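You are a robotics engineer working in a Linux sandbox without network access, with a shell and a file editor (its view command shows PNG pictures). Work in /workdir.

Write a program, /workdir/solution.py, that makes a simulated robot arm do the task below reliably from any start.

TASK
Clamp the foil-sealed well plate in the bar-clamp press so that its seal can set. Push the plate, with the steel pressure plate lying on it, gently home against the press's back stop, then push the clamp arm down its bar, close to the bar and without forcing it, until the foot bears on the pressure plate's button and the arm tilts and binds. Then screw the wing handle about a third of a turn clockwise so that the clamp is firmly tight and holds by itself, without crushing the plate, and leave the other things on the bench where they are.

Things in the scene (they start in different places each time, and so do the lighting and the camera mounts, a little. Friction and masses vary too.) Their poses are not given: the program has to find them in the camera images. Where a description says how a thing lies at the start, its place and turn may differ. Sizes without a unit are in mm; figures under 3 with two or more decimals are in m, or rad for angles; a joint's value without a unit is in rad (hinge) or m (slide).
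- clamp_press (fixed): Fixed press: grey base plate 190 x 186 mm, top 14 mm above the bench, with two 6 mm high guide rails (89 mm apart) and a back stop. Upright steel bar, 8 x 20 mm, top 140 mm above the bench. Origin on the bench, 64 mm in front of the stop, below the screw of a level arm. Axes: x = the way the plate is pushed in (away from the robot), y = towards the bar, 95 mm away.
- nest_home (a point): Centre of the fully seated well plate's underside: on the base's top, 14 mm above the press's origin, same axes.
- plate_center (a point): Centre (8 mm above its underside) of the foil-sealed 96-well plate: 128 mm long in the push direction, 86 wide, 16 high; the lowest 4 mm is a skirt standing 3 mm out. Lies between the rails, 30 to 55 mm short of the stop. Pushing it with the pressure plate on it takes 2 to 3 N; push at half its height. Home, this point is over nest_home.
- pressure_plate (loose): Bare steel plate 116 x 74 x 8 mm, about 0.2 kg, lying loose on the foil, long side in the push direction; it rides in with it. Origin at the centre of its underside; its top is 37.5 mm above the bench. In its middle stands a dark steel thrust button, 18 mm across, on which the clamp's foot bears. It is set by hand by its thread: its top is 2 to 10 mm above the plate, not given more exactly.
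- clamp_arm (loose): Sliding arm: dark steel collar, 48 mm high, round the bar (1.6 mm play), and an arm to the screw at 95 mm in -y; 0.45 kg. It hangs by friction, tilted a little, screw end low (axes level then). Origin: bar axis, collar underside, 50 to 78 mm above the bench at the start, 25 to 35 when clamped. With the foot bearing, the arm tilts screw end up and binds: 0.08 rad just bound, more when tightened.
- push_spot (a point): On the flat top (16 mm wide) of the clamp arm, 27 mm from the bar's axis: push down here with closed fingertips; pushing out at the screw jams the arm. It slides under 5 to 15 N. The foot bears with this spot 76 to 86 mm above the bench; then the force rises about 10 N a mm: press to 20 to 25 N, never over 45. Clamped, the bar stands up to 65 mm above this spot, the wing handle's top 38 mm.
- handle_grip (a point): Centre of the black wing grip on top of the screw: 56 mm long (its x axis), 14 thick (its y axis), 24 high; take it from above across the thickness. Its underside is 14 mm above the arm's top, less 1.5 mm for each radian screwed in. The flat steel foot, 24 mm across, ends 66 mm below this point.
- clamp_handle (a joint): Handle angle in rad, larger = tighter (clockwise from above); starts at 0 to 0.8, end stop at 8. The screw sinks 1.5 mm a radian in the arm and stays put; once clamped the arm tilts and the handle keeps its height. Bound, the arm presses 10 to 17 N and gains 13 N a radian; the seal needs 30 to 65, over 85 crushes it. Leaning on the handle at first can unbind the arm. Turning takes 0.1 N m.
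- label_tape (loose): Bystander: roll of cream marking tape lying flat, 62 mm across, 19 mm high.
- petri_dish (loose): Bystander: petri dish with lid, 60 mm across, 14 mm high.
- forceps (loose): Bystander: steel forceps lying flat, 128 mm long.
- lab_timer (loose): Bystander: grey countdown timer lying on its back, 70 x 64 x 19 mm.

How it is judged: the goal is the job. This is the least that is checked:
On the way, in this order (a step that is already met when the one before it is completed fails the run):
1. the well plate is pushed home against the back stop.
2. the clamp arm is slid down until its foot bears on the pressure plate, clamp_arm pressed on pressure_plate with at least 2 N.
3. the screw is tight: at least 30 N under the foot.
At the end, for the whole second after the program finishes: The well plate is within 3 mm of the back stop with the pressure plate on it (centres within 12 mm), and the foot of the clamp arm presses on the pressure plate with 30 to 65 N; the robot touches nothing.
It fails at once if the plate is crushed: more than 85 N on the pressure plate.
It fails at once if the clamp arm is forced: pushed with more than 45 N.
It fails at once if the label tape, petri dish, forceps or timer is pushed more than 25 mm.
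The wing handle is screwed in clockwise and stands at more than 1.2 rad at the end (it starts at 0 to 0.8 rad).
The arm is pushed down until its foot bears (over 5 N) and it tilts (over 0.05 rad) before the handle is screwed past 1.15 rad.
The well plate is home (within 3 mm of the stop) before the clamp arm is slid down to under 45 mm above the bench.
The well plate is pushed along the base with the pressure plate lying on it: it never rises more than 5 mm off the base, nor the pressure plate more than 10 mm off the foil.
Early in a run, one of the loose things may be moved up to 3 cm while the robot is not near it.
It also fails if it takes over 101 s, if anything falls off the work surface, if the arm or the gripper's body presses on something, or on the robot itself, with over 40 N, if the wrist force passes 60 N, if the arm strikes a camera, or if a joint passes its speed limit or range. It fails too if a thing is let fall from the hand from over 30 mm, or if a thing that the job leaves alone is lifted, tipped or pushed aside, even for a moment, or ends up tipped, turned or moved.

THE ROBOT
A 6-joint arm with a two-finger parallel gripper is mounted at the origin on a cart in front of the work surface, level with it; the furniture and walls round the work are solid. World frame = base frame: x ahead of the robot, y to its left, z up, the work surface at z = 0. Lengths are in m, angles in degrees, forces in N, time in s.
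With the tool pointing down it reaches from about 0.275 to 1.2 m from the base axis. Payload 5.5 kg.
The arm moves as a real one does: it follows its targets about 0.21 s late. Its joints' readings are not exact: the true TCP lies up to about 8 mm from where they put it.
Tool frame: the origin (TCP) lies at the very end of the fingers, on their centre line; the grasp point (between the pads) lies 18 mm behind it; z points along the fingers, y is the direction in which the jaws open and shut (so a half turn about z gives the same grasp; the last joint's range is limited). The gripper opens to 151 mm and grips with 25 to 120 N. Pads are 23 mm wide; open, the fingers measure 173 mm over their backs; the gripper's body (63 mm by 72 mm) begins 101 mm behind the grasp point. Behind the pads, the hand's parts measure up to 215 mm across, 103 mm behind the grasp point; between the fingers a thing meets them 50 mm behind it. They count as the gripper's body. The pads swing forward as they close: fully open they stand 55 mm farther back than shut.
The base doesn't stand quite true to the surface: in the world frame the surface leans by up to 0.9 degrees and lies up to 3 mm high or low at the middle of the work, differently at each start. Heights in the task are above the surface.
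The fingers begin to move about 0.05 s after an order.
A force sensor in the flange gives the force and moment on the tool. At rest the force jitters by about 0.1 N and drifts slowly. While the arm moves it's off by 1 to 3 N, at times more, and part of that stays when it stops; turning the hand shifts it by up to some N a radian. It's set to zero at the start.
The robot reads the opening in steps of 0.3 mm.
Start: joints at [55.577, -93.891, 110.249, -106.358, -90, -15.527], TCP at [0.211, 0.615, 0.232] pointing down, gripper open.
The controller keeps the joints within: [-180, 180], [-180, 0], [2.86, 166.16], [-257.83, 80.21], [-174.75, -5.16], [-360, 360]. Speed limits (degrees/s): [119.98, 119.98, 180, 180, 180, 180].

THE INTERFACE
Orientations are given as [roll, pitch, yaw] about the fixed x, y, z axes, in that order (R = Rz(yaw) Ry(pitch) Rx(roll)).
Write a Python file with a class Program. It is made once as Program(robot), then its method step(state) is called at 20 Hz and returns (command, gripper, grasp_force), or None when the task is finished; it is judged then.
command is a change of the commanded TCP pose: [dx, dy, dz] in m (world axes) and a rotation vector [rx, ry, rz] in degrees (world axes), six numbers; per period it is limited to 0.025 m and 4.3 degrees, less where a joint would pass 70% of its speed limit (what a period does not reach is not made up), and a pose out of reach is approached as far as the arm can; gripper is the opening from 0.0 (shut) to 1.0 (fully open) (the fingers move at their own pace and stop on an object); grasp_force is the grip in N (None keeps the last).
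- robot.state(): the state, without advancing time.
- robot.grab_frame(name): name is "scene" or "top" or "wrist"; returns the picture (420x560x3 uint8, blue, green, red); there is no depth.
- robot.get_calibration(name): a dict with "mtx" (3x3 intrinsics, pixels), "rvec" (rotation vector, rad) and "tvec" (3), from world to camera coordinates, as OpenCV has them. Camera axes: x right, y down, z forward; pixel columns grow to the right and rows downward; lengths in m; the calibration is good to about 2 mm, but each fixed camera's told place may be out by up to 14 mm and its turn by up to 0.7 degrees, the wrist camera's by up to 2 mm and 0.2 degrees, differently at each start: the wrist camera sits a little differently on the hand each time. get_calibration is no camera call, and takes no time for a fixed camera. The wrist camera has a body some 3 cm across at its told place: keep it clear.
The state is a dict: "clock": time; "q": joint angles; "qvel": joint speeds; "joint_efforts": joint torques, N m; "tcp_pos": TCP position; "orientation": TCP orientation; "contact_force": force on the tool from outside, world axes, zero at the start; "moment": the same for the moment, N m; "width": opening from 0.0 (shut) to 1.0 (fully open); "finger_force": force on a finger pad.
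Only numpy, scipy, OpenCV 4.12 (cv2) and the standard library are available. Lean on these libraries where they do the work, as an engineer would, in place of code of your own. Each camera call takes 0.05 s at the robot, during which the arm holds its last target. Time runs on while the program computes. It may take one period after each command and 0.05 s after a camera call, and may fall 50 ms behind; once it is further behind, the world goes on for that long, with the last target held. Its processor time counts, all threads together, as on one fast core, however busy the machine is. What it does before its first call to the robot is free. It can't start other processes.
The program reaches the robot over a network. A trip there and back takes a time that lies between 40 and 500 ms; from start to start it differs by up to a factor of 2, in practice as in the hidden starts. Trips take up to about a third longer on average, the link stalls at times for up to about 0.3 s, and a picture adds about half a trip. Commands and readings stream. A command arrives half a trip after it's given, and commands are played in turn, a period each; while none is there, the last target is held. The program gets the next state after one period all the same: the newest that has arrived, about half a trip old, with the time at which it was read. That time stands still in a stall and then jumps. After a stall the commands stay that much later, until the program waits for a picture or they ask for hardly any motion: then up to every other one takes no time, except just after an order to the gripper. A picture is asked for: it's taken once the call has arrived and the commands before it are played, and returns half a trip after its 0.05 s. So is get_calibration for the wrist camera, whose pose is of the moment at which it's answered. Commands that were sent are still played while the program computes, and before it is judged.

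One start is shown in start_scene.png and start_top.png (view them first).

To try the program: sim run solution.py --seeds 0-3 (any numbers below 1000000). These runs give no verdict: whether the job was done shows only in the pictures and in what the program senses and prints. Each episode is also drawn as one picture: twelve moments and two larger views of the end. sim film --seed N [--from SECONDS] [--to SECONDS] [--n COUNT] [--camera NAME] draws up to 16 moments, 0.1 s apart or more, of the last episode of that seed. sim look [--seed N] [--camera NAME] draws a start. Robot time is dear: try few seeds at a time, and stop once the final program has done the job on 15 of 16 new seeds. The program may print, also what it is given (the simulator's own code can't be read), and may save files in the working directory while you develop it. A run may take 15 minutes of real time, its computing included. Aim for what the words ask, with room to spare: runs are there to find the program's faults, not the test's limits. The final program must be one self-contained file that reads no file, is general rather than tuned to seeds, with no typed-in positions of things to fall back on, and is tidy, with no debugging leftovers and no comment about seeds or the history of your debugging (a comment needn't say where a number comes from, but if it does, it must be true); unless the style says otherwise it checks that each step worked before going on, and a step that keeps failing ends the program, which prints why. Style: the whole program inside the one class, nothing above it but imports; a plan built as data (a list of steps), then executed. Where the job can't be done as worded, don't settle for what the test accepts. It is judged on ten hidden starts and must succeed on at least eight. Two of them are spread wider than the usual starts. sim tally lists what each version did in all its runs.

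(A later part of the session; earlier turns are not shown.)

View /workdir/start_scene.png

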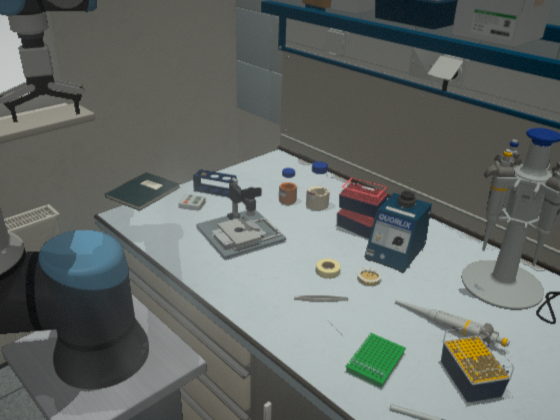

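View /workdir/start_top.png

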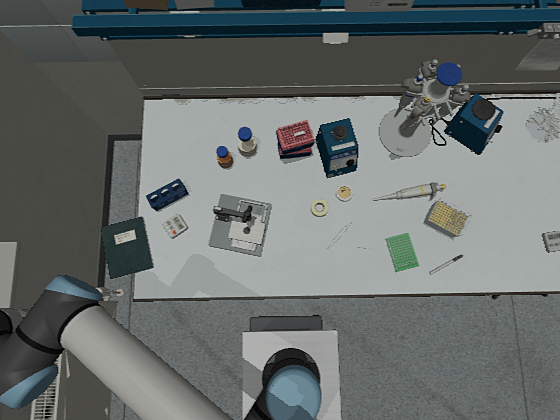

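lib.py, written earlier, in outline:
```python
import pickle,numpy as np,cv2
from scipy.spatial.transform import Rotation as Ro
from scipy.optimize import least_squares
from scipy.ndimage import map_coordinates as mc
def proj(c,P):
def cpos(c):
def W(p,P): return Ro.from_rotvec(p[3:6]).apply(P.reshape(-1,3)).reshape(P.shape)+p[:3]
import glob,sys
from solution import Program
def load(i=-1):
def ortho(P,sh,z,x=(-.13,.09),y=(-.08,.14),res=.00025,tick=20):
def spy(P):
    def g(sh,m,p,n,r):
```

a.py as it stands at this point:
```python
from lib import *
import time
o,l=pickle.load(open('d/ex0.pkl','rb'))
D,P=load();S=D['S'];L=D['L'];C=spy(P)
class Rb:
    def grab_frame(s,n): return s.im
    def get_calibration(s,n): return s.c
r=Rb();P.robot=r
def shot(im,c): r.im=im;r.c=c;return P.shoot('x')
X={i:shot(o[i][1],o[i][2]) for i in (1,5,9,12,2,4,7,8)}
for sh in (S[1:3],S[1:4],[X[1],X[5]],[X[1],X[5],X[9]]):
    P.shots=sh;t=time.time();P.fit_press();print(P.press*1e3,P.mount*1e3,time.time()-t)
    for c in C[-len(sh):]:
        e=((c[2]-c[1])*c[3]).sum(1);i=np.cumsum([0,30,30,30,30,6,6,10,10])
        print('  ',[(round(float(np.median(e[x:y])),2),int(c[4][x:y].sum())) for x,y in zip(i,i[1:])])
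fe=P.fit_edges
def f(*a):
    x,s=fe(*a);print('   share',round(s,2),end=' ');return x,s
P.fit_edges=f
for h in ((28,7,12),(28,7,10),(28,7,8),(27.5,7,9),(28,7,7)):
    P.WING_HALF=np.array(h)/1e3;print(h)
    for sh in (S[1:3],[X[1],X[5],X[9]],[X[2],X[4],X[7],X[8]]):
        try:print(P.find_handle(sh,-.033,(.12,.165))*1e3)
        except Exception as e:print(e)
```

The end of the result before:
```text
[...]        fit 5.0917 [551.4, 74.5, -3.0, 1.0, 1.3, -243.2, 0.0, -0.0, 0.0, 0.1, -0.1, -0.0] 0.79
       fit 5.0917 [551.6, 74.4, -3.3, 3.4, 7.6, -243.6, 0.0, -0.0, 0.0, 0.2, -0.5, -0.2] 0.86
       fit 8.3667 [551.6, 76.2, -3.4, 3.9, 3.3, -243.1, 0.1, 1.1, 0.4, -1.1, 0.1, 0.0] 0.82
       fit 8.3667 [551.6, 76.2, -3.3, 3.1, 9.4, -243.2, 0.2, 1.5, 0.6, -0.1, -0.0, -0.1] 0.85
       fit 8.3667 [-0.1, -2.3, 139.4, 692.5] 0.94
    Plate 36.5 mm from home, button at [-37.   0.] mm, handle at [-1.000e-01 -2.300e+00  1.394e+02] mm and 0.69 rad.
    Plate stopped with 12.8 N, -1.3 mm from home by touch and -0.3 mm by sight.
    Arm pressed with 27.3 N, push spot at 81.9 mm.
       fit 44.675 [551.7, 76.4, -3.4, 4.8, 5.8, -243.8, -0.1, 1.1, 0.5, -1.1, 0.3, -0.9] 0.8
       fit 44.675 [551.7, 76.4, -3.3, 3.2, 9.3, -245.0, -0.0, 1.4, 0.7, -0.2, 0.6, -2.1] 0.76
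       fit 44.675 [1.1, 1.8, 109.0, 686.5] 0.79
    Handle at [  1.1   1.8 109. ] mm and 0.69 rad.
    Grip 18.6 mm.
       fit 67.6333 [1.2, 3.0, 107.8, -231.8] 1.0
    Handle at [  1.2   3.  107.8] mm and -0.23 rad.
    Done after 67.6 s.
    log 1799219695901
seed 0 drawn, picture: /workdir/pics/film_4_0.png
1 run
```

```bash
cd /workdir; cat > a.py <<'E'
from lib import *
D,P=load();S=D['S'];L=D['L'];C=spy(P)
for r in L[(L[:,0]>26)&(L[:,0]<66)][::4]: print('%.1f | %.1f %.1f %.1f | %.1f %.1f %.1f | F %.1f %.1f %.1f | M %.2f %.2f %.3f | w %.1f ff %.1f q %.0f o %.0f'%tuple(r))
P.find_handle(S[-3:-1],.08,(.104,.118));b=[draw(c,60) for c in C[-2:]]
cv2.imwrite('m.png',np.vstack([np.hstack(b),np.hstack([ortho(P,S[-2],.117),ortho(P,S[-1],.117)])]))
E
python3 a.py
```

View /workdir/m.png

View /workdir/pics/film_4_0.png

```text
26.0 | 12.1 45.3 190.0 | 21.3 29.1 190.0 | F -0.4 -0.6 0.8 | M 0.30 0.07 0.007 | w -0.0 ff 0.0 q -140 o 0
26.2 | 7.4 53.5 190.0 | 16.5 37.5 190.0 | F -0.1 -0.7 -0.5 | M 0.27 0.00 -0.002 | w -0.0 ff 0.0 q -127 o 0
26.4 | 3.6 60.2 190.0 | 11.7 46.0 190.0 | F 0.8 -0.6 0.5 | M 0.21 -0.04 -0.007 | w 0.0 ff 0.0 q -114 o 0
26.6 | 1.0 64.8 190.0 | 7.1 54.1 190.0 | F -0.9 0.2 0.8 | M 0.14 -0.07 -0.009 | w 0.0 ff 0.0 q -101 o 0
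26.8 | 0.0 66.5 190.0 | 3.4 60.5 190.0 | F -0.9 -0.5 0.5 | M 0.08 -0.09 -0.003 | w 0.0 ff 0.0 q -91 o 0
26.9 | 0.0 66.5 185.6 | 2.1 62.9 190.0 | F -0.2 0.5 0.1 | M 0.06 -0.09 -0.003 | w 0.0 ff 0.0 q -87 o 0
27.2 | 0.0 66.5 174.5 | 0.2 66.1 189.8 | F -0.2 -0.0 0.3 | M 0.03 -0.09 0.008 | w 0.0 ff 0.0 q -82 o 0
27.4 | 0.0 66.5 159.6 | 0.1 66.4 188.1 | F 0.1 0.1 1.0 | M 0.02 -0.10 0.001 | w 0.0 ff 0.0 q -81 o 0
27.6 | 0.0 66.5 144.0 | 0.1 66.5 180.8 | F -0.2 0.5 1.2 | M 0.04 -0.10 -0.005 | w -0.0 ff 0.0 q -81 o 0
27.8 | 0.0 66.5 130.6 | 0.1 66.5 168.5 | F 0.1 0.4 1.0 | M 0.03 -0.11 -0.005 | w 0.0 ff 0.0 q -81 o 0
28.0 | 0.0 66.5 122.5 | 0.1 66.5 153.6 | F 0.4 0.5 0.7 | M 0.02 -0.10 0.005 | w 0.0 ff 0.0 q -81 o 0
28.2 | 0.0 66.5 121.4 | 0.1 66.5 139.1 | F -0.7 0.5 0.4 | M 0.03 -0.11 -0.006 | w 0.0 ff 0.0 q -81 o 0
28.4 | 0.0 66.5 121.4 | -0.0 66.5 128.3 | F -0.1 -0.3 0.8 | M 0.01 -0.10 -0.004 | w 0.0 ff 0.0 q -81 o 0
28.4 | 0.0 66.5 121.4 | -0.0 66.5 128.0 | F -0.7 -0.0 1.0 | M 0.02 -0.11 -0.005 | w 0.0 ff 0.0 q -81 o 0
28.8 | 0.0 66.5 121.4 | -0.0 66.5 121.6 | F 0.2 0.3 0.4 | M 0.02 -0.09 0.007 | w 0.0 ff 0.0 q -81 o 0
29.0 | 0.0 66.5 121.4 | -0.0 66.5 121.4 | F 0.3 0.5 0.7 | M 0.03 -0.09 0.002 | w 0.0 ff 0.0 q -81 o 0
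29.2 | 0.0 66.5 120.3 | -0.0 66.5 121.4 | F -0.1 0.1 -0.1 | M 0.02 -0.10 0.004 | w 0.0 ff 0.0 q -81 o 0
29.4 | 0.0 66.5 118.9 | 0.0 66.5 121.1 | F 0.0 -0.1 0.3 | M 0.02 -0.09 -0.006 | w 0.0 ff 0.0 q -81 o 0
29.6 | 0.0 66.5 117.5 | 0.0 66.5 120.0 | F -0.6 0.1 -0.4 | M 0.03 -0.10 -0.001 | w 0.0 ff 0.0 q -81 o 0
29.8 | 0.0 66.5 116.1 | 0.0 66.5 118.7 | F -0.4 0.5 -0.1 | M 0.02 -0.10 0.003 | w 0.0 ff 0.0 q -81 o 0
30.0 | 0.0 66.5 114.7 | 0.0 66.5 117.4 | F -0.5 -0.5 2.1 | M 0.19 -0.24 -0.004 | w 0.0 ff 1.0 q -81 o 0
30.1 | 0.0 66.5 113.3 | 0.2 66.5 116.6 | F -0.4 -0.6 1.6 | M 0.06 -0.17 -0.003 | w 0.0 ff 0.6 q -81 o 0
30.4 | 0.0 66.5 112.6 | 0.2 66.5 115.0 | F 0.0 -0.4 2.0 | M 0.06 -0.17 -0.004 | w 0.0 ff 1.0 q -81 o 0
30.6 | 0.0 66.5 111.2 | 0.2 66.5 114.2 | F 0.1 -0.5 1.6 | M 0.03 -0.17 0.002 | w 0.0 ff 0.7 q -81 o 0
30.8 | 0.0 66.5 109.8 | 0.2 66.5 113.2 | F -0.1 -0.6 2.5 | M 0.07 -0.15 -0.006 | w 0.0 ff 1.1 q -81 o 0
31.0 | 0.0 66.5 108.4 | 0.2 66.5 111.9 | F -0.1 -0.4 1.8 | M 0.02 -0.16 -0.006 | w 0.0 ff 0.8 q -81 o 0
31.2 | 0.0 66.5 107.0 | 0.2 66.5 110.5 | F 0.2 -0.4 1.9 | M 0.00 -0.12 -0.000 | w 0.0 ff 0.7 q -81 o 0
31.4 | 0.0 66.5 105.6 | 0.2 66.5 109.1 | F 0.2 -0.4 1.9 | M -0.00 -0.10 0.003 | w 0.0 ff 0.9 q -81 o 0
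31.6 | 0.0 66.5 104.2 | 0.2 66.5 107.7 | F -0.2 -0.6 2.5 | M 0.05 -0.11 -0.002 | w 0.0 ff 1.1 q -81 o 0
31.8 | 0.0 66.5 102.8 | 0.2 66.5 106.4 | F -0.3 -0.3 3.0 | M 0.06 -0.11 0.004 | w 0.0 ff 1.4 q -81 o 0
32.0 | 0.0 66.5 101.8 | 0.2 66.5 104.9 | F 0.0 -0.1 2.2 | M 0.01 -0.06 -0.005 | w 0.0 ff 0.9 q -81 o 0
32.2 | 0.0 66.5 100.4 | 0.2 66.5 103.7 | F 0.0 -0.2 2.2 | M 0.03 -0.05 0.005 | w 0.0 ff 1.0 q -81 o 0
32.4 | 0.0 66.5 99.0 | 0.2 66.5 102.3 | F -0.4 0.2 2.8 | M 0.04 -0.04 -0.002 | w 0.0 ff 1.3 q -81 o 0
32.6 | 0.0 66.5 97.6 | 0.2 66.5 100.9 | F -0.0 -0.5 2.1 | M 0.03 -0.05 -0.005 | w 0.0 ff 0.9 q -81 o 0
32.8 | 0.0 66.5 96.2 | 0.2 66.6 99.5 | F -0.3 -0.3 2.9 | M 0.05 -0.03 -0.006 | w 0.0 ff 1.3 q -81 o 0
33.0 | 0.0 66.5 94.8 | 0.2 66.6 98.1 | F -0.6 -0.4 2.5 | M 0.05 -0.01 -0.004 | w 0.0 ff 1.0 q -81 o 0
33.2 | 0.0 66.5 93.9 | 0.2 66.6 96.7 | F -0.0 0.2 3.2 | M 0.06 0.00 0.002 | w 0.0 ff 1.3 q -81 o 0
33.4 | 0.0 66.5 93.3 | 0.2 66.6 95.3 | F -0.2 -0.2 2.9 | M 0.08 0.02 0.000 | w 0.0 ff 1.4 q -81 o 0
33.6 | 0.0 66.5 92.7 | 0.2 66.6 94.3 | F -0.1 0.0 2.9 | M 0.08 0.04 -0.008 | w 0.0 ff 1.4 q -81 o 0
33.8 | 0.0 66.5 92.2 | 0.3 66.6 93.6 | F -0.3 0.1 3.6 | M 0.17 0.04 -0.005 | w 0.0 ff 1.8 q -81 o 0
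34.0 | 0.0 66.5 91.6 | 0.3 66.6 93.0 | F -0.8 -0.2 3.7 | M 0.18 0.00 -0.008 | w 0.0 ff 1.7 q -81 o 0
34.2 | 0.0 66.5 91.1 | 0.3 66.6 92.4 | F -0.7 -0.2 3.1 | M 0.18 0.03 -0.004 | w 0.0 ff 1.5 q -81 o 0
34.4 | 0.0 66.5 90.5 | 0.2 66.6 91.9 | F -0.7 -0.5 4.0 | M 0.19 -0.00 -0.007 | w 0.0 ff 2.1 q -81 o 0
34.6 | 0.0 66.5 90.0 | 0.3 66.6 91.3 | F -0.7 -0.3 3.9 | M 0.20 0.04 -0.010 | w 0.0 ff 2.0 q -81 o 0
34.8 | 0.0 66.5 89.4 | 0.3 66.6 90.8 | F -0.1 0.1 3.0 | M 0.17 0.02 -0.007 | w 0.0 ff 1.2 q -81 o 0
35.0 | 0.0 66.5 88.9 | 0.3 66.6 90.2 | F -0.5 -0.1 3.4 | M 0.20 0.06 -0.010 | w 0.0 ff 1.9 q -81 o 0
35.2 | 0.0 66.5 88.3 | 0.3 66.6 89.7 | F -0.7 0.0 3.9 | M 0.22 0.05 -0.006 | w 0.0 ff 2.1 q -81 o 0
35.4 | 0.0 66.5 87.8 | 0.2 66.6 89.1 | F -0.7 -0.3 4.1 | M 0.26 -0.01 -0.011 | w 0.0 ff 1.9 q -81 o 0
35.6 | 0.0 66.5 87.2 | 0.3 66.6 88.6 | F -0.8 -0.3 3.9 | M 0.23 0.05 -0.007 | w 0.0 ff 2.1 q -81 o 0
35.8 | 0.0 66.5 86.7 | 0.3 66.6 88.0 | F -1.0 -0.5 4.1 | M 0.29 -0.02 -0.015 | w 0.0 ff 2.1 q -81 o 0
36.0 | 0.0 66.5 86.1 | 0.1 66.5 87.3 | F -0.3 -0.7 0.3 | M 0.04 -0.11 0.001 | w 0.0 ff 0.0 q -81 o 0
36.2 | 0.0 66.5 85.5 | -0.0 66.5 86.7 | F -0.0 -0.6 0.3 | M 0.02 -0.11 -0.006 | w 0.0 ff 0.0 q -81 o 0
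36.4 | 0.0 66.5 84.9 | -0.0 66.5 86.1 | F -0.4 -0.1 0.0 | M 0.03 -0.10 -0.003 | w -0.0 ff 0.0 q -81 o 0
36.6 | 0.0 66.5 84.3 | -0.0 66.5 85.5 | F -0.4 -0.1 0.3 | M 0.02 -0.10 0.004 | w 0.0 ff 0.0 q -81 o 0
36.8 | 0.0 66.5 83.7 | -0.0 66.5 84.9 | F -0.1 -0.3 0.1 | M 0.04 -0.10 -0.005 | w -0.0 ff 0.0 q -81 o 0
37.0 | 0.0 66.5 83.1 | -0.0 66.5 84.3 | F 0.1 -0.0 0.1 | M 0.02 -0.09 -0.001 | w 0.0 ff 0.0 q -81 o 0
37.2 | 0.0 66.5 82.5 | -0.0 66.5 83.7 | F 0.1 -0.5 0.3 | M 0.02 -0.11 0.005 | w 0.0 ff 0.0 q -81 o 0
37.4 | 0.0 66.5 81.9 | -0.0 66.5 83.1 | F -0.0 -0.3 0.2 | M 0.02 -0.11 -0.002 | w 0.0 ff 0.0 q -81 o 0
37.6 | 0.0 66.5 81.3 | 0.1 66.5 82.6 | F -1.1 -1.0 3.5 | M 0.46 -0.24 0.005 | w -0.0 ff 1.7 q -81 o 0
37.8 | -0.0 66.5 80.9 | 0.3 66.5 82.3 | F -4.4 -1.7 10.9 | M 1.71 -0.55 0.033 | w -0.0 ff 5.4 q -81 o 0
38.0 | -0.0 66.5 80.7 | 0.5 66.6 82.1 | F -7.9 -2.7 18.5 | M 3.08 -0.89 0.056 | w 0.0 ff 9.2 q -81 o 0
38.2 | 0.0 66.5 80.7 | 0.6 66.6 82.0 | F -9.8 -3.4 23.5 | M 3.94 -1.07 0.066 | w 0.0 ff 11.7 q -81 o 0
38.4 | 0.0 66.5 80.7 | 0.7 66.6 81.9 | F -11.0 -3.8 26.1 | M 4.50 -1.20 0.065 | w 0.0 ff 13.0 q -81 o 0
38.6 | 0.0 66.5 80.7 | 0.7 66.6 81.9 | F -11.7 -3.8 26.9 | M 4.70 -1.26 0.074 | w 0.0 ff 13.4 q -81 o 0
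38.8 | 0.0 66.5 80.9 | 0.7 66.6 81.9 | F -11.7 -3.6 26.9 | M 4.73 -1.27 0.066 | w 0.0 ff 13.5 q -81 o 0
39.0 | 0.0 66.5 82.2 | 0.7 66.6 81.9 | F -11.7 -3.8 26.7 | M 4.67 -1.25 0.066 | w 0.0 ff 13.3 q -81 o 0
39.2 | 0.0 66.5 84.2 | 0.6 66.6 82.1 | F -7.2 -2.2 16.9 | M 2.83 -0.75 0.055 | w 0.0 ff 8.4 q -81 o 0
39.4 | 0.0 66.5 85.9 | 0.1 66.5 82.7 | F -0.1 -0.4 0.1 | M 0.01 -0.10 -0.005 | w -0.0 ff 0.0 q -81 o 0
39.6 | 0.0 66.5 86.7 | 0.0 66.5 84.2 | F 0.4 0.1 0.4 | M 0.03 -0.10 0.003 | w 0.0 ff 0.0 q -81 o 0
39.8 | -0.2 66.5 103.3 | 0.0 66.5 85.8 | F -0.2 -0.2 0.1 | M 0.01 -0.09 0.005 | w 0.0 ff 0.0 q -81 o 0
40.0 | -0.5 66.6 139.9 | -0.2 66.5 89.3 | F -0.1 -0.0 -1.4 | M 0.02 -0.10 0.001 | w 0.0 ff 0.0 q -81 o 0
40.2 | -0.9 66.7 176.5 | -0.3 66.5 107.5 | F 0.4 -0.2 -0.8 | M 0.01 -0.11 -0.002 | w 0.0 ff 0.0 q -81 o 0
40.4 | -1.0 66.7 193.1 | -0.1 66.7 142.4 | F -0.2 -0.3 -0.3 | M 0.02 -0.10 0.003 | w 0.0 ff 0.0 q -81 o 0
40.6 | -4.6 44.7 187.9 | -0.2 66.8 174.5 | F -0.1 0.0 0.3 | M 0.02 -0.09 -0.001 | w 0.0 ff 0.0 q -81 o 0
40.8 | -12.4 -3.8 176.6 | -1.2 62.8 188.3 | F -0.1 1.3 0.6 | M -0.00 0.11 0.003 | w 0.0 ff 0.0 q -81 o 0
41.0 | -20.2 -52.2 165.2 | -5.3 36.9 185.5 | F 0.3 0.7 -0.3 | M -0.01 0.08 -0.001 | w 0.0 ff 0.0 q -84 o 0
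41.2 | -23.7 -74.3 160.0 | -11.8 -5.9 176.2 | F -0.7 -0.1 0.4 | M 0.01 -0.05 -0.003 | w 0.0 ff 0.0 q -88 o 0
41.4 | -23.7 -74.3 160.0 | -19.1 -49.9 165.9 | F 0.7 -1.2 -1.6 | M 0.05 -0.20 0.008 | w 0.0 ff 0.0 q -92 o 0
41.6 | -23.7 -74.3 160.0 | -22.6 -68.6 161.4 | F 0.4 -0.9 -0.4 | M 0.03 -0.11 0.009 | w -0.0 ff 0.0 q -94 o 0
41.8 | -23.7 -74.3 160.0 | -23.5 -73.2 160.3 | F -0.4 -0.2 -0.5 | M 0.03 -0.01 -0.001 | w 0.0 ff 0.0 q -95 o 0
42.0 | -23.7 -74.3 160.0 | -23.7 -74.1 160.0 | F 0.2 0.0 -0.5 | M 0.01 0.01 -0.000 | w 0.0 ff 0.0 q -95 o 0
42.2 | -23.7 -74.3 160.0 | -23.7 -74.2 160.0 | F 0.2 0.2 -0.4 | M 0.01 0.01 -0.000 | w -0.0 ff 0.0 q -95 o 0
42.8 | -16.6 -74.3 160.0 | -23.7 -74.3 160.0 | F -0.0 -0.1 0.2 | M 0.01 0.02 0.007 | w 0.0 ff 0.0 q -95 o 0
43.0 | 0.7 -74.3 160.0 | -22.2 -74.2 160.0 | F -0.7 -0.1 -0.2 | M 0.10 0.00 -0.002 | w -0.0 ff 0.0 q -96 o 0
43.2 | 22.4 -74.4 160.0 | -11.6 -74.3 160.1 | F -0.1 0.8 0.1 | M 0.10 0.01 -0.002 | w 0.0 ff 0.0 q -102 o 0
43.4 | 42.6 -74.4 160.0 | 5.4 -74.3 160.2 | F -0.4 0.1 -0.2 | M 0.16 0.02 -0.005 | w 0.0 ff 0.0 q -113 o 0
43.6 | 55.5 -74.4 160.0 | 25.8 -74.4 160.2 | F 0.3 -0.0 -0.7 | M 0.16 0.04 -0.001 | w 0.0 ff 0.0 q -125 o 0
43.8 | 57.4 -74.4 160.0 | 43.9 -74.4 160.1 | F 0.4 -0.1 1.4 | M 0.18 0.02 0.006 | w 0.0 ff 0.0 q -136 o 0
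43.9 | 57.4 -74.4 160.0 | 50.3 -74.5 160.1 | F 1.0 -0.7 0.3 | M 0.19 0.02 0.002 | w 0.0 ff 0.0 q -140 o 0
44.2 | 57.4 -74.4 160.0 | 56.7 -74.5 160.0 | F -0.2 0.3 0.3 | M 0.26 0.09 0.006 | w 0.0 ff 0.0 q -144 o 0
44.4 | 57.4 -74.4 160.0 | 57.3 -74.4 160.0 | F -0.4 -0.3 -0.2 | M 0.26 0.11 0.006 | w 0.0 ff 0.0 q -145 o 0
44.6 | 57.4 -74.4 160.0 | 57.4 -74.4 160.0 | F -0.6 -0.1 -0.1 | M 0.27 0.11 0.004 | w -0.0 ff 0.0 q -145 o 0
45.5 | 47.2 -59.9 159.1 | 57.5 -74.5 160.0 | F -0.1 -0.2 0.0 | M 0.27 0.11 0.014 | w 0.0 ff 0.0 q -145 o 40
45.7 | 18.0 -18.6 156.4 | 56.1 -72.5 159.9 | F -0.0 0.1 0.5 | M 0.27 0.10 0.002 | w 18.3 ff 0.0 q -144 o 40
45.9 | 1.1 5.5 154.8 | 48.2 -61.0 159.1 | F 0.4 -1.8 -0.1 | M 0.33 -0.16 0.008 | w 39.9 ff 0.0 q -143 o 40
46.1 | 1.1 5.0 149.5 | 26.9 -30.2 157.1 | F -0.0 -1.0 0.6 | M 0.13 0.23 0.006 | w 39.9 ff 0.0 q -138 o 40
46.3 | 1.1 4.1 138.5 | 7.7 -3.2 155.2 | F -0.4 1.3 -0.7 | M 0.01 0.45 0.002 | w 39.9 ff 0.0 q -135 o 40
46.5 | 1.1 3.4 129.4 | 2.4 3.6 150.3 | F 0.3 -0.1 0.4 | M 0.06 0.28 0.004 | w 39.9 ff 0.0 q -133 o 40
46.7 | 1.1 3.3 127.9 | 1.4 4.1 141.4 | F -0.7 0.2 0.2 | M 0.06 0.26 -0.002 | w 39.9 ff 0.0 q -133 o 40
46.9 | 1.1 3.3 127.9 | 1.1 3.6 132.5 | F 0.1 0.5 0.4 | M 0.07 0.25 0.013 | w 39.9 ff 0.0 q -133 o 40
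47.1 | 1.1 3.3 127.9 | 1.0 3.4 128.9 | F -0.2 0.2 0.4 | M 0.06 0.26 0.016 | w 39.9 ff 0.0 q -133 o 40
47.3 | 1.1 3.3 127.9 | 1.0 3.3 128.1 | F 0.2 0.1 0.7 | M 0.06 0.26 0.012 | w 39.9 ff 0.0 q -133 o 40
47.5 | 1.1 3.3 127.9 | 1.1 3.3 128.0 | F 0.2 0.3 0.3 | M 0.06 0.26 -0.001 | w 39.9 ff 0.0 q -133 o 40
47.7 | 1.1 3.0 124.3 | 1.1 3.3 127.9 | F -0.0 -0.0 -0.1 | M 0.06 0.26 0.011 | w 39.9 ff 0.0 q -133 o 40
47.9 | 1.1 2.7 120.8 | 1.1 3.2 126.7 | F 0.6 0.4 0.2 | M 0.06 0.26 0.007 | w 39.9 ff 0.0 q -133 o 40
48.1 | 1.1 2.4 117.2 | 1.1 3.0 123.6 | F 0.2 -0.5 -0.1 | M 0.08 0.26 -0.002 | w 39.9 ff 0.0 q -133 o 40
48.3 | 1.1 2.1 113.6 | 1.1 2.7 120.4 | F -0.1 -0.7 -0.2 | M 0.08 0.25 0.004 | w 39.9 ff 0.0 q -133 o 40
48.5 | 1.1 1.9 110.0 | 1.1 2.4 116.6 | F -0.3 -0.5 0.0 | M 0.06 0.25 -0.003 | w 39.9 ff 0.0 q -133 o 40
48.7 | 1.1 1.6 106.4 | 1.1 2.1 113.0 | F 0.4 -0.2 -0.2 | M 0.06 0.26 0.008 | w 39.9 ff 0.0 q -133 o 40
48.9 | 1.1 1.3 102.8 | 1.1 1.8 109.5 | F 0.4 -0.2 -0.1 | M 0.05 0.26 0.004 | w 39.9 ff 0.0 q -134 o 40
49.1 | 1.1 1.1 100.0 | 1.1 1.5 105.9 | F -0.1 -0.2 0.4 | M 0.07 0.25 0.007 | w 39.9 ff 0.0 q -134 o 40
49.3 | 1.1 1.1 100.0 | 1.1 1.3 102.5 | F 0.1 0.3 0.3 | M 0.06 0.24 0.004 | w 39.9 ff 0.0 q -134 o 40
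49.5 | 1.1 1.1 100.0 | 1.0 1.1 100.5 | F 0.1 -0.3 -0.0 | M 0.06 0.24 0.008 | w 39.9 ff 0.0 q -134 o 40
49.7 | 1.1 1.1 100.0 | 1.1 1.1 100.1 | F 0.3 -0.2 -0.2 | M 0.06 0.25 0.006 | w 39.9 ff 0.0 q -134 o 28
49.9 | 1.1 1.1 100.0 | 1.1 1.1 100.0 | F 0.2 -0.2 -0.3 | M 0.05 0.25 -0.003 | w 29.8 ff 0.0 q -134 o 27
50.1 | 1.1 1.1 100.0 | 1.1 1.1 100.0 | F 0.4 -0.0 -0.4 | M 0.05 0.25 0.001 | w 26.8 ff 0.0 q -134 o 26
50.3 | 1.1 1.1 100.0 | 1.1 1.1 100.0 | F 0.2 -0.2 -0.2 | M 0.06 0.24 0.001 | w 25.7 ff 0.0 q -134 o 25
50.5 | 1.1 1.1 100.0 | 1.1 1.1 100.0 | F 0.3 -0.2 -0.4 | M 0.05 0.25 0.003 | w 24.6 ff 0.0 q -134 o 24
50.7 | 1.1 1.1 100.0 | 1.1 1.1 100.0 | F 0.1 -0.3 -0.2 | M 0.05 0.24 0.003 | w 23.5 ff 0.0 q -134 o 23
50.9 | 1.1 1.1 100.0 | 1.1 1.1 100.0 | F 0.3 -0.2 -0.4 | M 0.06 0.25 0.004 | w 22.7 ff 0.0 q -134 o 21
51.1 | 1.1 1.1 100.0 | 1.1 1.0 100.0 | F -0.1 -0.7 0.2 | M 0.27 0.22 0.001 | w 21.9 ff 0.6 q -134 o 20
51.3 | 1.1 1.1 100.0 | 1.1 1.0 100.1 | F -0.2 -0.6 1.7 | M 0.41 0.32 -0.004 | w 21.0 ff 6.6 q -134 o 19
51.5 | 1.1 1.1 100.1 | 1.2 1.0 100.2 | F -0.9 -0.5 2.6 | M 0.55 0.43 0.004 | w 20.2 ff 12.8 q -134 o 18
51.7 | 1.0 1.1 100.1 | 1.2 1.0 100.3 | F -1.5 -0.7 4.8 | M 0.83 0.53 -0.012 | w 19.4 ff 21.9 q -134 o 17
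51.9 | 1.0 1.1 100.2 | 1.3 1.0 100.4 | F -1.9 -0.9 5.7 | M 0.96 0.64 -0.014 | w 18.6 ff 29.8 q -134 o 16
52.1 | 1.0 1.0 100.3 | 1.2 1.0 100.4 | F -1.5 -0.8 4.5 | M 0.78 0.58 -0.014 | w 18.6 ff 29.7 q -134 o 15
52.3 | 1.0 1.0 100.4 | 1.2 1.0 100.4 | F -1.1 -0.7 3.1 | M 0.60 0.49 0.002 | w 18.6 ff 29.7 q -134 o 14
52.5 | 1.0 1.0 100.4 | 1.1 1.0 100.4 | F -0.7 -0.6 2.1 | M 0.41 0.40 0.006 | w 18.6 ff 29.8 q -134 o 13
52.7 | 1.0 1.0 100.4 | 1.1 1.0 100.5 | F -0.2 -0.6 1.3 | M 0.27 0.34 0.006 | w 18.6 ff 29.9 q -134 o 12
52.9 | 1.0 1.0 100.4 | 1.1 1.0 100.5 | F 0.1 -0.6 0.9 | M 0.20 0.30 0.000 | w 18.6 ff 29.9 q -134 o 11
53.1 | 1.0 1.0 100.4 | 1.1 1.0 100.5 | F 0.1 -0.5 0.6 | M 0.16 0.29 0.014 | w 18.6 ff 29.9 q -134 o 10
53.3 | 1.0 1.0 100.4 | 1.1 1.0 100.5 | F 0.2 -0.4 0.4 | M 0.15 0.28 0.012 | w 18.6 ff 29.9 q -134 o 0
53.5 | 1.0 1.0 100.4 | 1.1 1.0 100.5 | F 0.2 -0.5 0.5 | M 0.14 0.27 0.006 | w 18.6 ff 29.9 q -134 o 0
53.7 | 1.0 1.0 100.4 | 1.1 1.0 100.5 | F 0.1 -0.2 0.5 | M 0.15 0.27 0.014 | w 18.6 ff 29.9 q -134 o 0
53.9 | 1.0 1.0 100.4 | 1.1 1.0 100.5 | F 0.1 -0.5 0.6 | M 0.14 0.27 0.014 | w 18.6 ff 29.9 q -134 o 0
54.1 | 1.0 1.0 100.4 | 1.1 1.0 100.5 | F 0.1 -0.4 0.6 | M 0.14 0.27 0.012 | w 18.6 ff 29.9 q -134 o 0
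54.3 | 1.0 1.0 100.4 | 1.1 1.0 100.5 | F 0.3 -0.3 0.5 | M 0.14 0.26 0.010 | w 18.6 ff 29.9 q -134 o 0
54.5 | 1.0 1.1 100.4 | 1.1 1.1 100.5 | F 0.0 -0.5 0.6 | M 0.16 0.30 -0.007 | w 18.6 ff 29.9 q -134 o 0
54.7 | 1.0 1.1 100.4 | 1.0 1.1 100.5 | F -0.7 -0.1 1.0 | M 0.26 0.45 -0.070 | w 18.6 ff 30.0 q -133 o 0
54.9 | 1.0 1.1 100.4 | 1.0 1.1 100.5 | F -1.2 0.1 1.3 | M 0.37 0.64 -0.120 | w 18.6 ff 30.0 q -133 o 0
55.1 | 1.0 1.1 100.5 | 1.0 1.1 100.5 | F -1.2 -0.6 1.5 | M 0.51 0.67 -0.138 | w 18.6 ff 30.0 q -131 o 0
55.3 | 1.0 1.1 100.5 | 0.9 1.1 100.5 | F -1.3 -0.4 1.9 | M 0.60 0.66 -0.134 | w 18.6 ff 30.0 q -130 o 0
55.5 | 0.9 1.2 100.5 | 0.9 1.1 100.5 | F -1.4 -0.7 1.7 | M 0.72 0.61 -0.151 | w 18.6 ff 30.0 q -128 o 0
55.7 | 0.9 1.2 100.5 | 0.8 1.1 100.5 | F -1.4 -1.0 1.4 | M 0.81 0.55 -0.154 | w 18.6 ff 30.0 q -125 o 0
55.9 | 0.9 1.2 100.5 | 0.8 1.1 100.5 | F -1.8 -1.1 1.3 | M 0.89 0.48 -0.151 | w 18.6 ff 30.0 q -123 o 0
56.1 | 0.9 1.2 100.5 | 0.8 1.1 100.5 | F -2.0 -1.5 1.1 | M 1.01 0.42 -0.166 | w 18.6 ff 30.0 q -120 o 0
56.3 | 0.8 1.3 100.6 | 0.7 1.1 100.5 | F -1.7 -1.2 1.0 | M 1.06 0.31 -0.180 | w 18.6 ff 30.0 q -116 o 0
56.5 | 0.8 1.3 100.6 | 0.7 1.2 100.5 | F -1.5 -1.4 1.5 | M 1.10 0.21 -0.171 | w 18.6 ff 30.0 q -113 o 0
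56.7 | 0.8 1.3 100.6 | 0.6 1.2 100.5 | F -1.5 -2.1 2.0 | M 1.14 0.13 -0.182 | w 18.6 ff 30.0 q -109 o 0
56.9 | 0.8 1.4 100.6 | 0.6 1.2 100.5 | F -2.0 -1.7 1.1 | M 1.22 0.04 -0.194 | w 18.6 ff 30.0 q -105 o 0
57.1 | 0.7 1.4 100.6 | 0.6 1.2 100.5 | F -2.4 -1.5 1.4 | M 1.21 -0.02 -0.203 | w 18.6 ff 30.0 q -100 o 0
57.3 | 0.7 1.4 100.6 | 0.5 1.2 100.5 | F -1.8 -2.1 1.3 | M 1.18 -0.12 -0.192 | w 18.6 ff 29.9 q -96 o 0
57.5 | 0.7 1.5 100.6 | 0.5 1.3 100.5 | F -2.0 -1.9 1.8 | M 1.24 -0.17 -0.207 | w 18.6 ff 30.0 q -91 o 0
57.7 | 0.7 1.5 100.7 | 0.4 1.3 100.5 | F -2.4 -2.0 1.9 | M 1.23 -0.25 -0.219 | w 18.6 ff 30.0 q -86 o 0
57.9 | 0.6 1.5 100.7 | 0.4 1.4 100.5 | F -2.3 -1.4 1.2 | M 1.17 -0.18 -0.224 | w 18.6 ff 30.0 q -82 o 0
58.1 | 0.6 1.6 100.7 | 0.4 1.4 100.5 | F -2.0 -0.9 1.4 | M 1.16 -0.16 -0.213 | w 18.6 ff 29.9 q -77 o 0
58.3 | 0.6 1.6 100.7 | 0.3 1.5 100.5 | F -2.2 -0.4 1.9 | M 1.25 -0.18 -0.236 | w 18.6 ff 30.0 q -72 o 0
58.5 | 0.5 1.7 100.7 | 0.3 1.6 100.5 | F -2.6 -1.0 0.9 | M 1.17 -0.09 -0.232 | w 18.6 ff 29.9 q -67 o 0
58.7 | 0.5 1.7 100.7 | 0.2 1.6 100.5 | F -2.6 -0.5 0.9 | M 1.15 -0.08 -0.220 | w 18.6 ff 29.9 q -62 o 0
58.9 | 0.5 1.8 100.7 | 0.2 1.7 100.5 | F -2.1 0.0 0.6 | M 1.21 -0.08 -0.222 | w 18.6 ff 29.9 q -57 o 0
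59.1 | 0.4 1.8 100.7 | 0.1 1.8 100.5 | F -1.7 -0.3 1.2 | M 1.21 0.04 -0.218 | w 18.6 ff 30.0 q -52 o 0
59.3 | 0.4 1.9 100.8 | 0.2 1.8 100.6 | F -2.4 -0.9 2.0 | M 1.04 -0.54 -0.222 | w 18.6 ff 30.0 q -47 o 0
59.5 | 0.4 1.9 100.8 | 0.2 1.8 100.6 | F -2.6 -1.1 2.1 | M 1.14 -0.52 -0.249 | w 18.6 ff 30.0 q -43 o 0
59.7 | 0.3 2.0 100.8 | 0.1 1.9 100.6 | F -2.3 -0.4 1.8 | M 1.15 -0.46 -0.196 | w 18.6 ff 30.0 q -38 o 0
59.9 | 0.3 2.0 100.8 | 0.1 2.0 100.7 | F -2.4 -0.3 1.9 | M 1.23 -0.44 -0.225 | w 18.6 ff 30.0 q -33 o 0
60.1 | 0.3 2.0 100.8 | 0.0 2.1 100.7 | F -2.6 0.2 1.2 | M 1.32 -0.38 -0.239 | w 18.6 ff 30.0 q -29 o 0
60.3 | 0.2 2.1 100.9 | -0.0 2.1 100.7 | F -1.6 -0.5 3.3 | M 0.75 -0.63 -0.197 | w 18.6 ff 30.1 q -25 o 0
60.5 | 0.2 2.1 100.9 | -0.0 2.1 100.7 | F -2.8 -0.3 2.3 | M 1.08 -0.76 -0.226 | w 18.6 ff 30.0 q -21 o 0
60.7 | 0.1 2.1 100.9 | -0.1 2.2 100.8 | F -2.7 -0.0 1.8 | M 1.06 -0.69 -0.174 | w 18.6 ff 30.0 q -17 o 0
60.9 | 0.1 2.2 100.9 | -0.1 2.2 100.8 | F -2.1 0.8 1.8 | M 1.13 -0.52 -0.177 | w 18.6 ff 30.1 q -14 o 0
61.1 | 0.1 2.2 101.0 | -0.2 2.3 100.8 | F -2.2 0.4 0.6 | M 1.20 -0.48 -0.171 | w 18.6 ff 30.1 q -11 o 0
61.3 | 0.0 2.2 101.0 | -0.2 2.3 100.8 | F -2.5 1.4 1.0 | M 1.30 -0.51 -0.219 | w 18.6 ff 30.1 q -8 o 0
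61.5 | 0.0 2.2 101.0 | -0.3 2.4 100.8 | F -3.0 1.1 0.6 | M 1.34 -0.53 -0.190 | w 18.6 ff 30.2 q -6 o 0
61.7 | -0.0 2.3 101.0 | -0.3 2.4 100.8 | F -2.6 1.2 0.0 | M 1.30 -0.50 -0.148 | w 18.6 ff 30.2 q -4 o 0
61.9 | -0.1 2.3 101.0 | -0.3 2.5 100.8 | F -2.2 1.6 0.2 | M 1.27 -0.43 -0.151 | w 18.6 ff 30.2 q -2 o 0
62.1 | -0.1 2.3 101.0 | -0.4 2.5 100.8 | F -2.3 1.3 0.5 | M 1.26 -0.52 -0.211 | w 18.3 ff 30.2 q -1 o 0
62.3 | -0.1 2.3 101.0 | -0.4 2.5 100.8 | F -2.3 1.0 -0.2 | M 1.20 -0.39 -0.160 | w 18.3 ff 30.2 q -1 o 0
62.5 | -0.2 2.3 101.0 | -0.4 2.5 100.8 | F -2.4 1.0 0.1 | M 1.16 -0.38 -0.168 | w 18.3 ff 30.2 q -0 o 0
62.7 | -0.2 2.4 101.0 | -0.4 2.5 100.8 | F -2.0 0.9 -0.4 | M 1.12 -0.34 -0.169 | w 18.3 ff 30.2 q -0 o 0
62.9 | -0.2 2.4 101.0 | -0.4 2.5 100.8 | F -2.1 1.0 -0.2 | M 1.08 -0.28 -0.159 | w 18.3 ff 30.2 q -0 o 40
63.1 | -0.2 2.4 101.0 | -0.5 2.5 100.8 | F -1.5 -0.8 -3.8 | M 0.34 -0.15 -0.077 | w 19.1 ff 23.2 q -0 o 40
63.3 | -0.2 2.4 101.0 | -0.2 2.4 101.0 | F -0.2 -0.4 -0.4 | M 0.10 0.32 0.096 | w 39.9 ff 0.0 q -0 o 40
63.5 | -0.2 2.4 101.0 | -0.2 2.4 101.0 | F -0.4 -0.4 -0.1 | M 0.09 0.33 0.092 | w 39.9 ff 0.0 q -0 o 40
63.7 | -0.2 2.4 101.0 | -0.2 2.4 101.0 | F -0.3 -0.3 -0.2 | M 0.10 0.33 0.087 | w 39.9 ff 0.0 q -0 o 40
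63.9 | -0.2 2.4 101.4 | -0.2 2.4 101.0 | F -0.5 -0.3 -0.2 | M 0.10 0.33 0.099 | w 39.9 ff 0.0 q -0 o 40
64.1 | -0.2 3.4 110.2 | -0.2 2.4 101.0 | F -0.6 -0.1 -0.4 | M 0.10 0.33 0.090 | w 39.9 ff 0.0 q -0 o 40
64.3 | -0.2 5.1 124.5 | -0.3 2.6 103.1 | F -0.8 -1.0 0.0 | M 0.09 0.33 0.090 | w 39.9 ff 0.0 q -0 o 40
64.5 | -0.2 6.6 137.0 | -0.2 3.7 112.0 | F -0.6 -0.3 0.0 | M 0.09 0.34 0.090 | w 39.9 ff 0.0 q -0 o 40
64.7 | -0.2 6.8 140.7 | -0.1 5.1 124.6 | F -0.0 0.2 -0.4 | M 0.10 0.33 0.097 | w 39.9 ff 0.0 q 0 o 40
64.9 | -1.4 2.7 141.7 | -0.0 6.4 135.8 | F -0.1 0.2 0.3 | M 0.11 0.33 0.101 | w 39.9 ff 0.0 q 0 o 40
65.1 | -3.9 -5.7 143.7 | -0.4 5.9 139.9 | F -0.3 -0.3 -0.2 | M 0.13 0.35 0.093 | w 39.9 ff 0.0 q -1 o 40
65.3 | -7.2 -17.1 146.4 | -1.6 2.0 141.7 | F 0.9 -0.0 0.5 | M 0.13 0.35 0.091 | w 39.9 ff 0.0 q -5 o 40
65.5 | -11.0 -30.3 149.5 | -4.2 -6.9 144.0 | F 0.9 0.1 0.7 | M 0.09 0.32 0.079 | w 39.9 ff 0.0 q -16 o 40
65.6 | -14.9 -43.7 152.7 | -4.7 -8.6 144.4 | F 0.2 -0.2 0.8 | M 0.08 0.32 0.068 | w 39.9 ff 0.0 q -18 o 40
65.9 | -18.5 -56.1 155.7 | -9.6 -25.6 148.5 | F -0.7 1.0 -0.3 | M 0.05 0.28 0.055 | w 39.9 ff 0.0 q -37 o 40
Traceback (most recent call last):
  File "/workdir/a.py", line 5, in <module>
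    cv2.imwrite('m.png',np.vstack([np.hstack(b),np.hstack([ortho(P,S[-2],.117),ortho(P,S[-1],.117)])]))
                        ~~~~~~~~~^^^^^^^^^^^^^^^^^^^^^^^^^^^^^^^^^^^^^^^^^^^^^^^^^^^^^^^^^^^^^^^^^^^^^
ValueError: all the input array dimensions except for the concatenation axis must match exactly, but along dimension 1, the array at index 0 has size 1760 and the array at index 1 has size 1762
```

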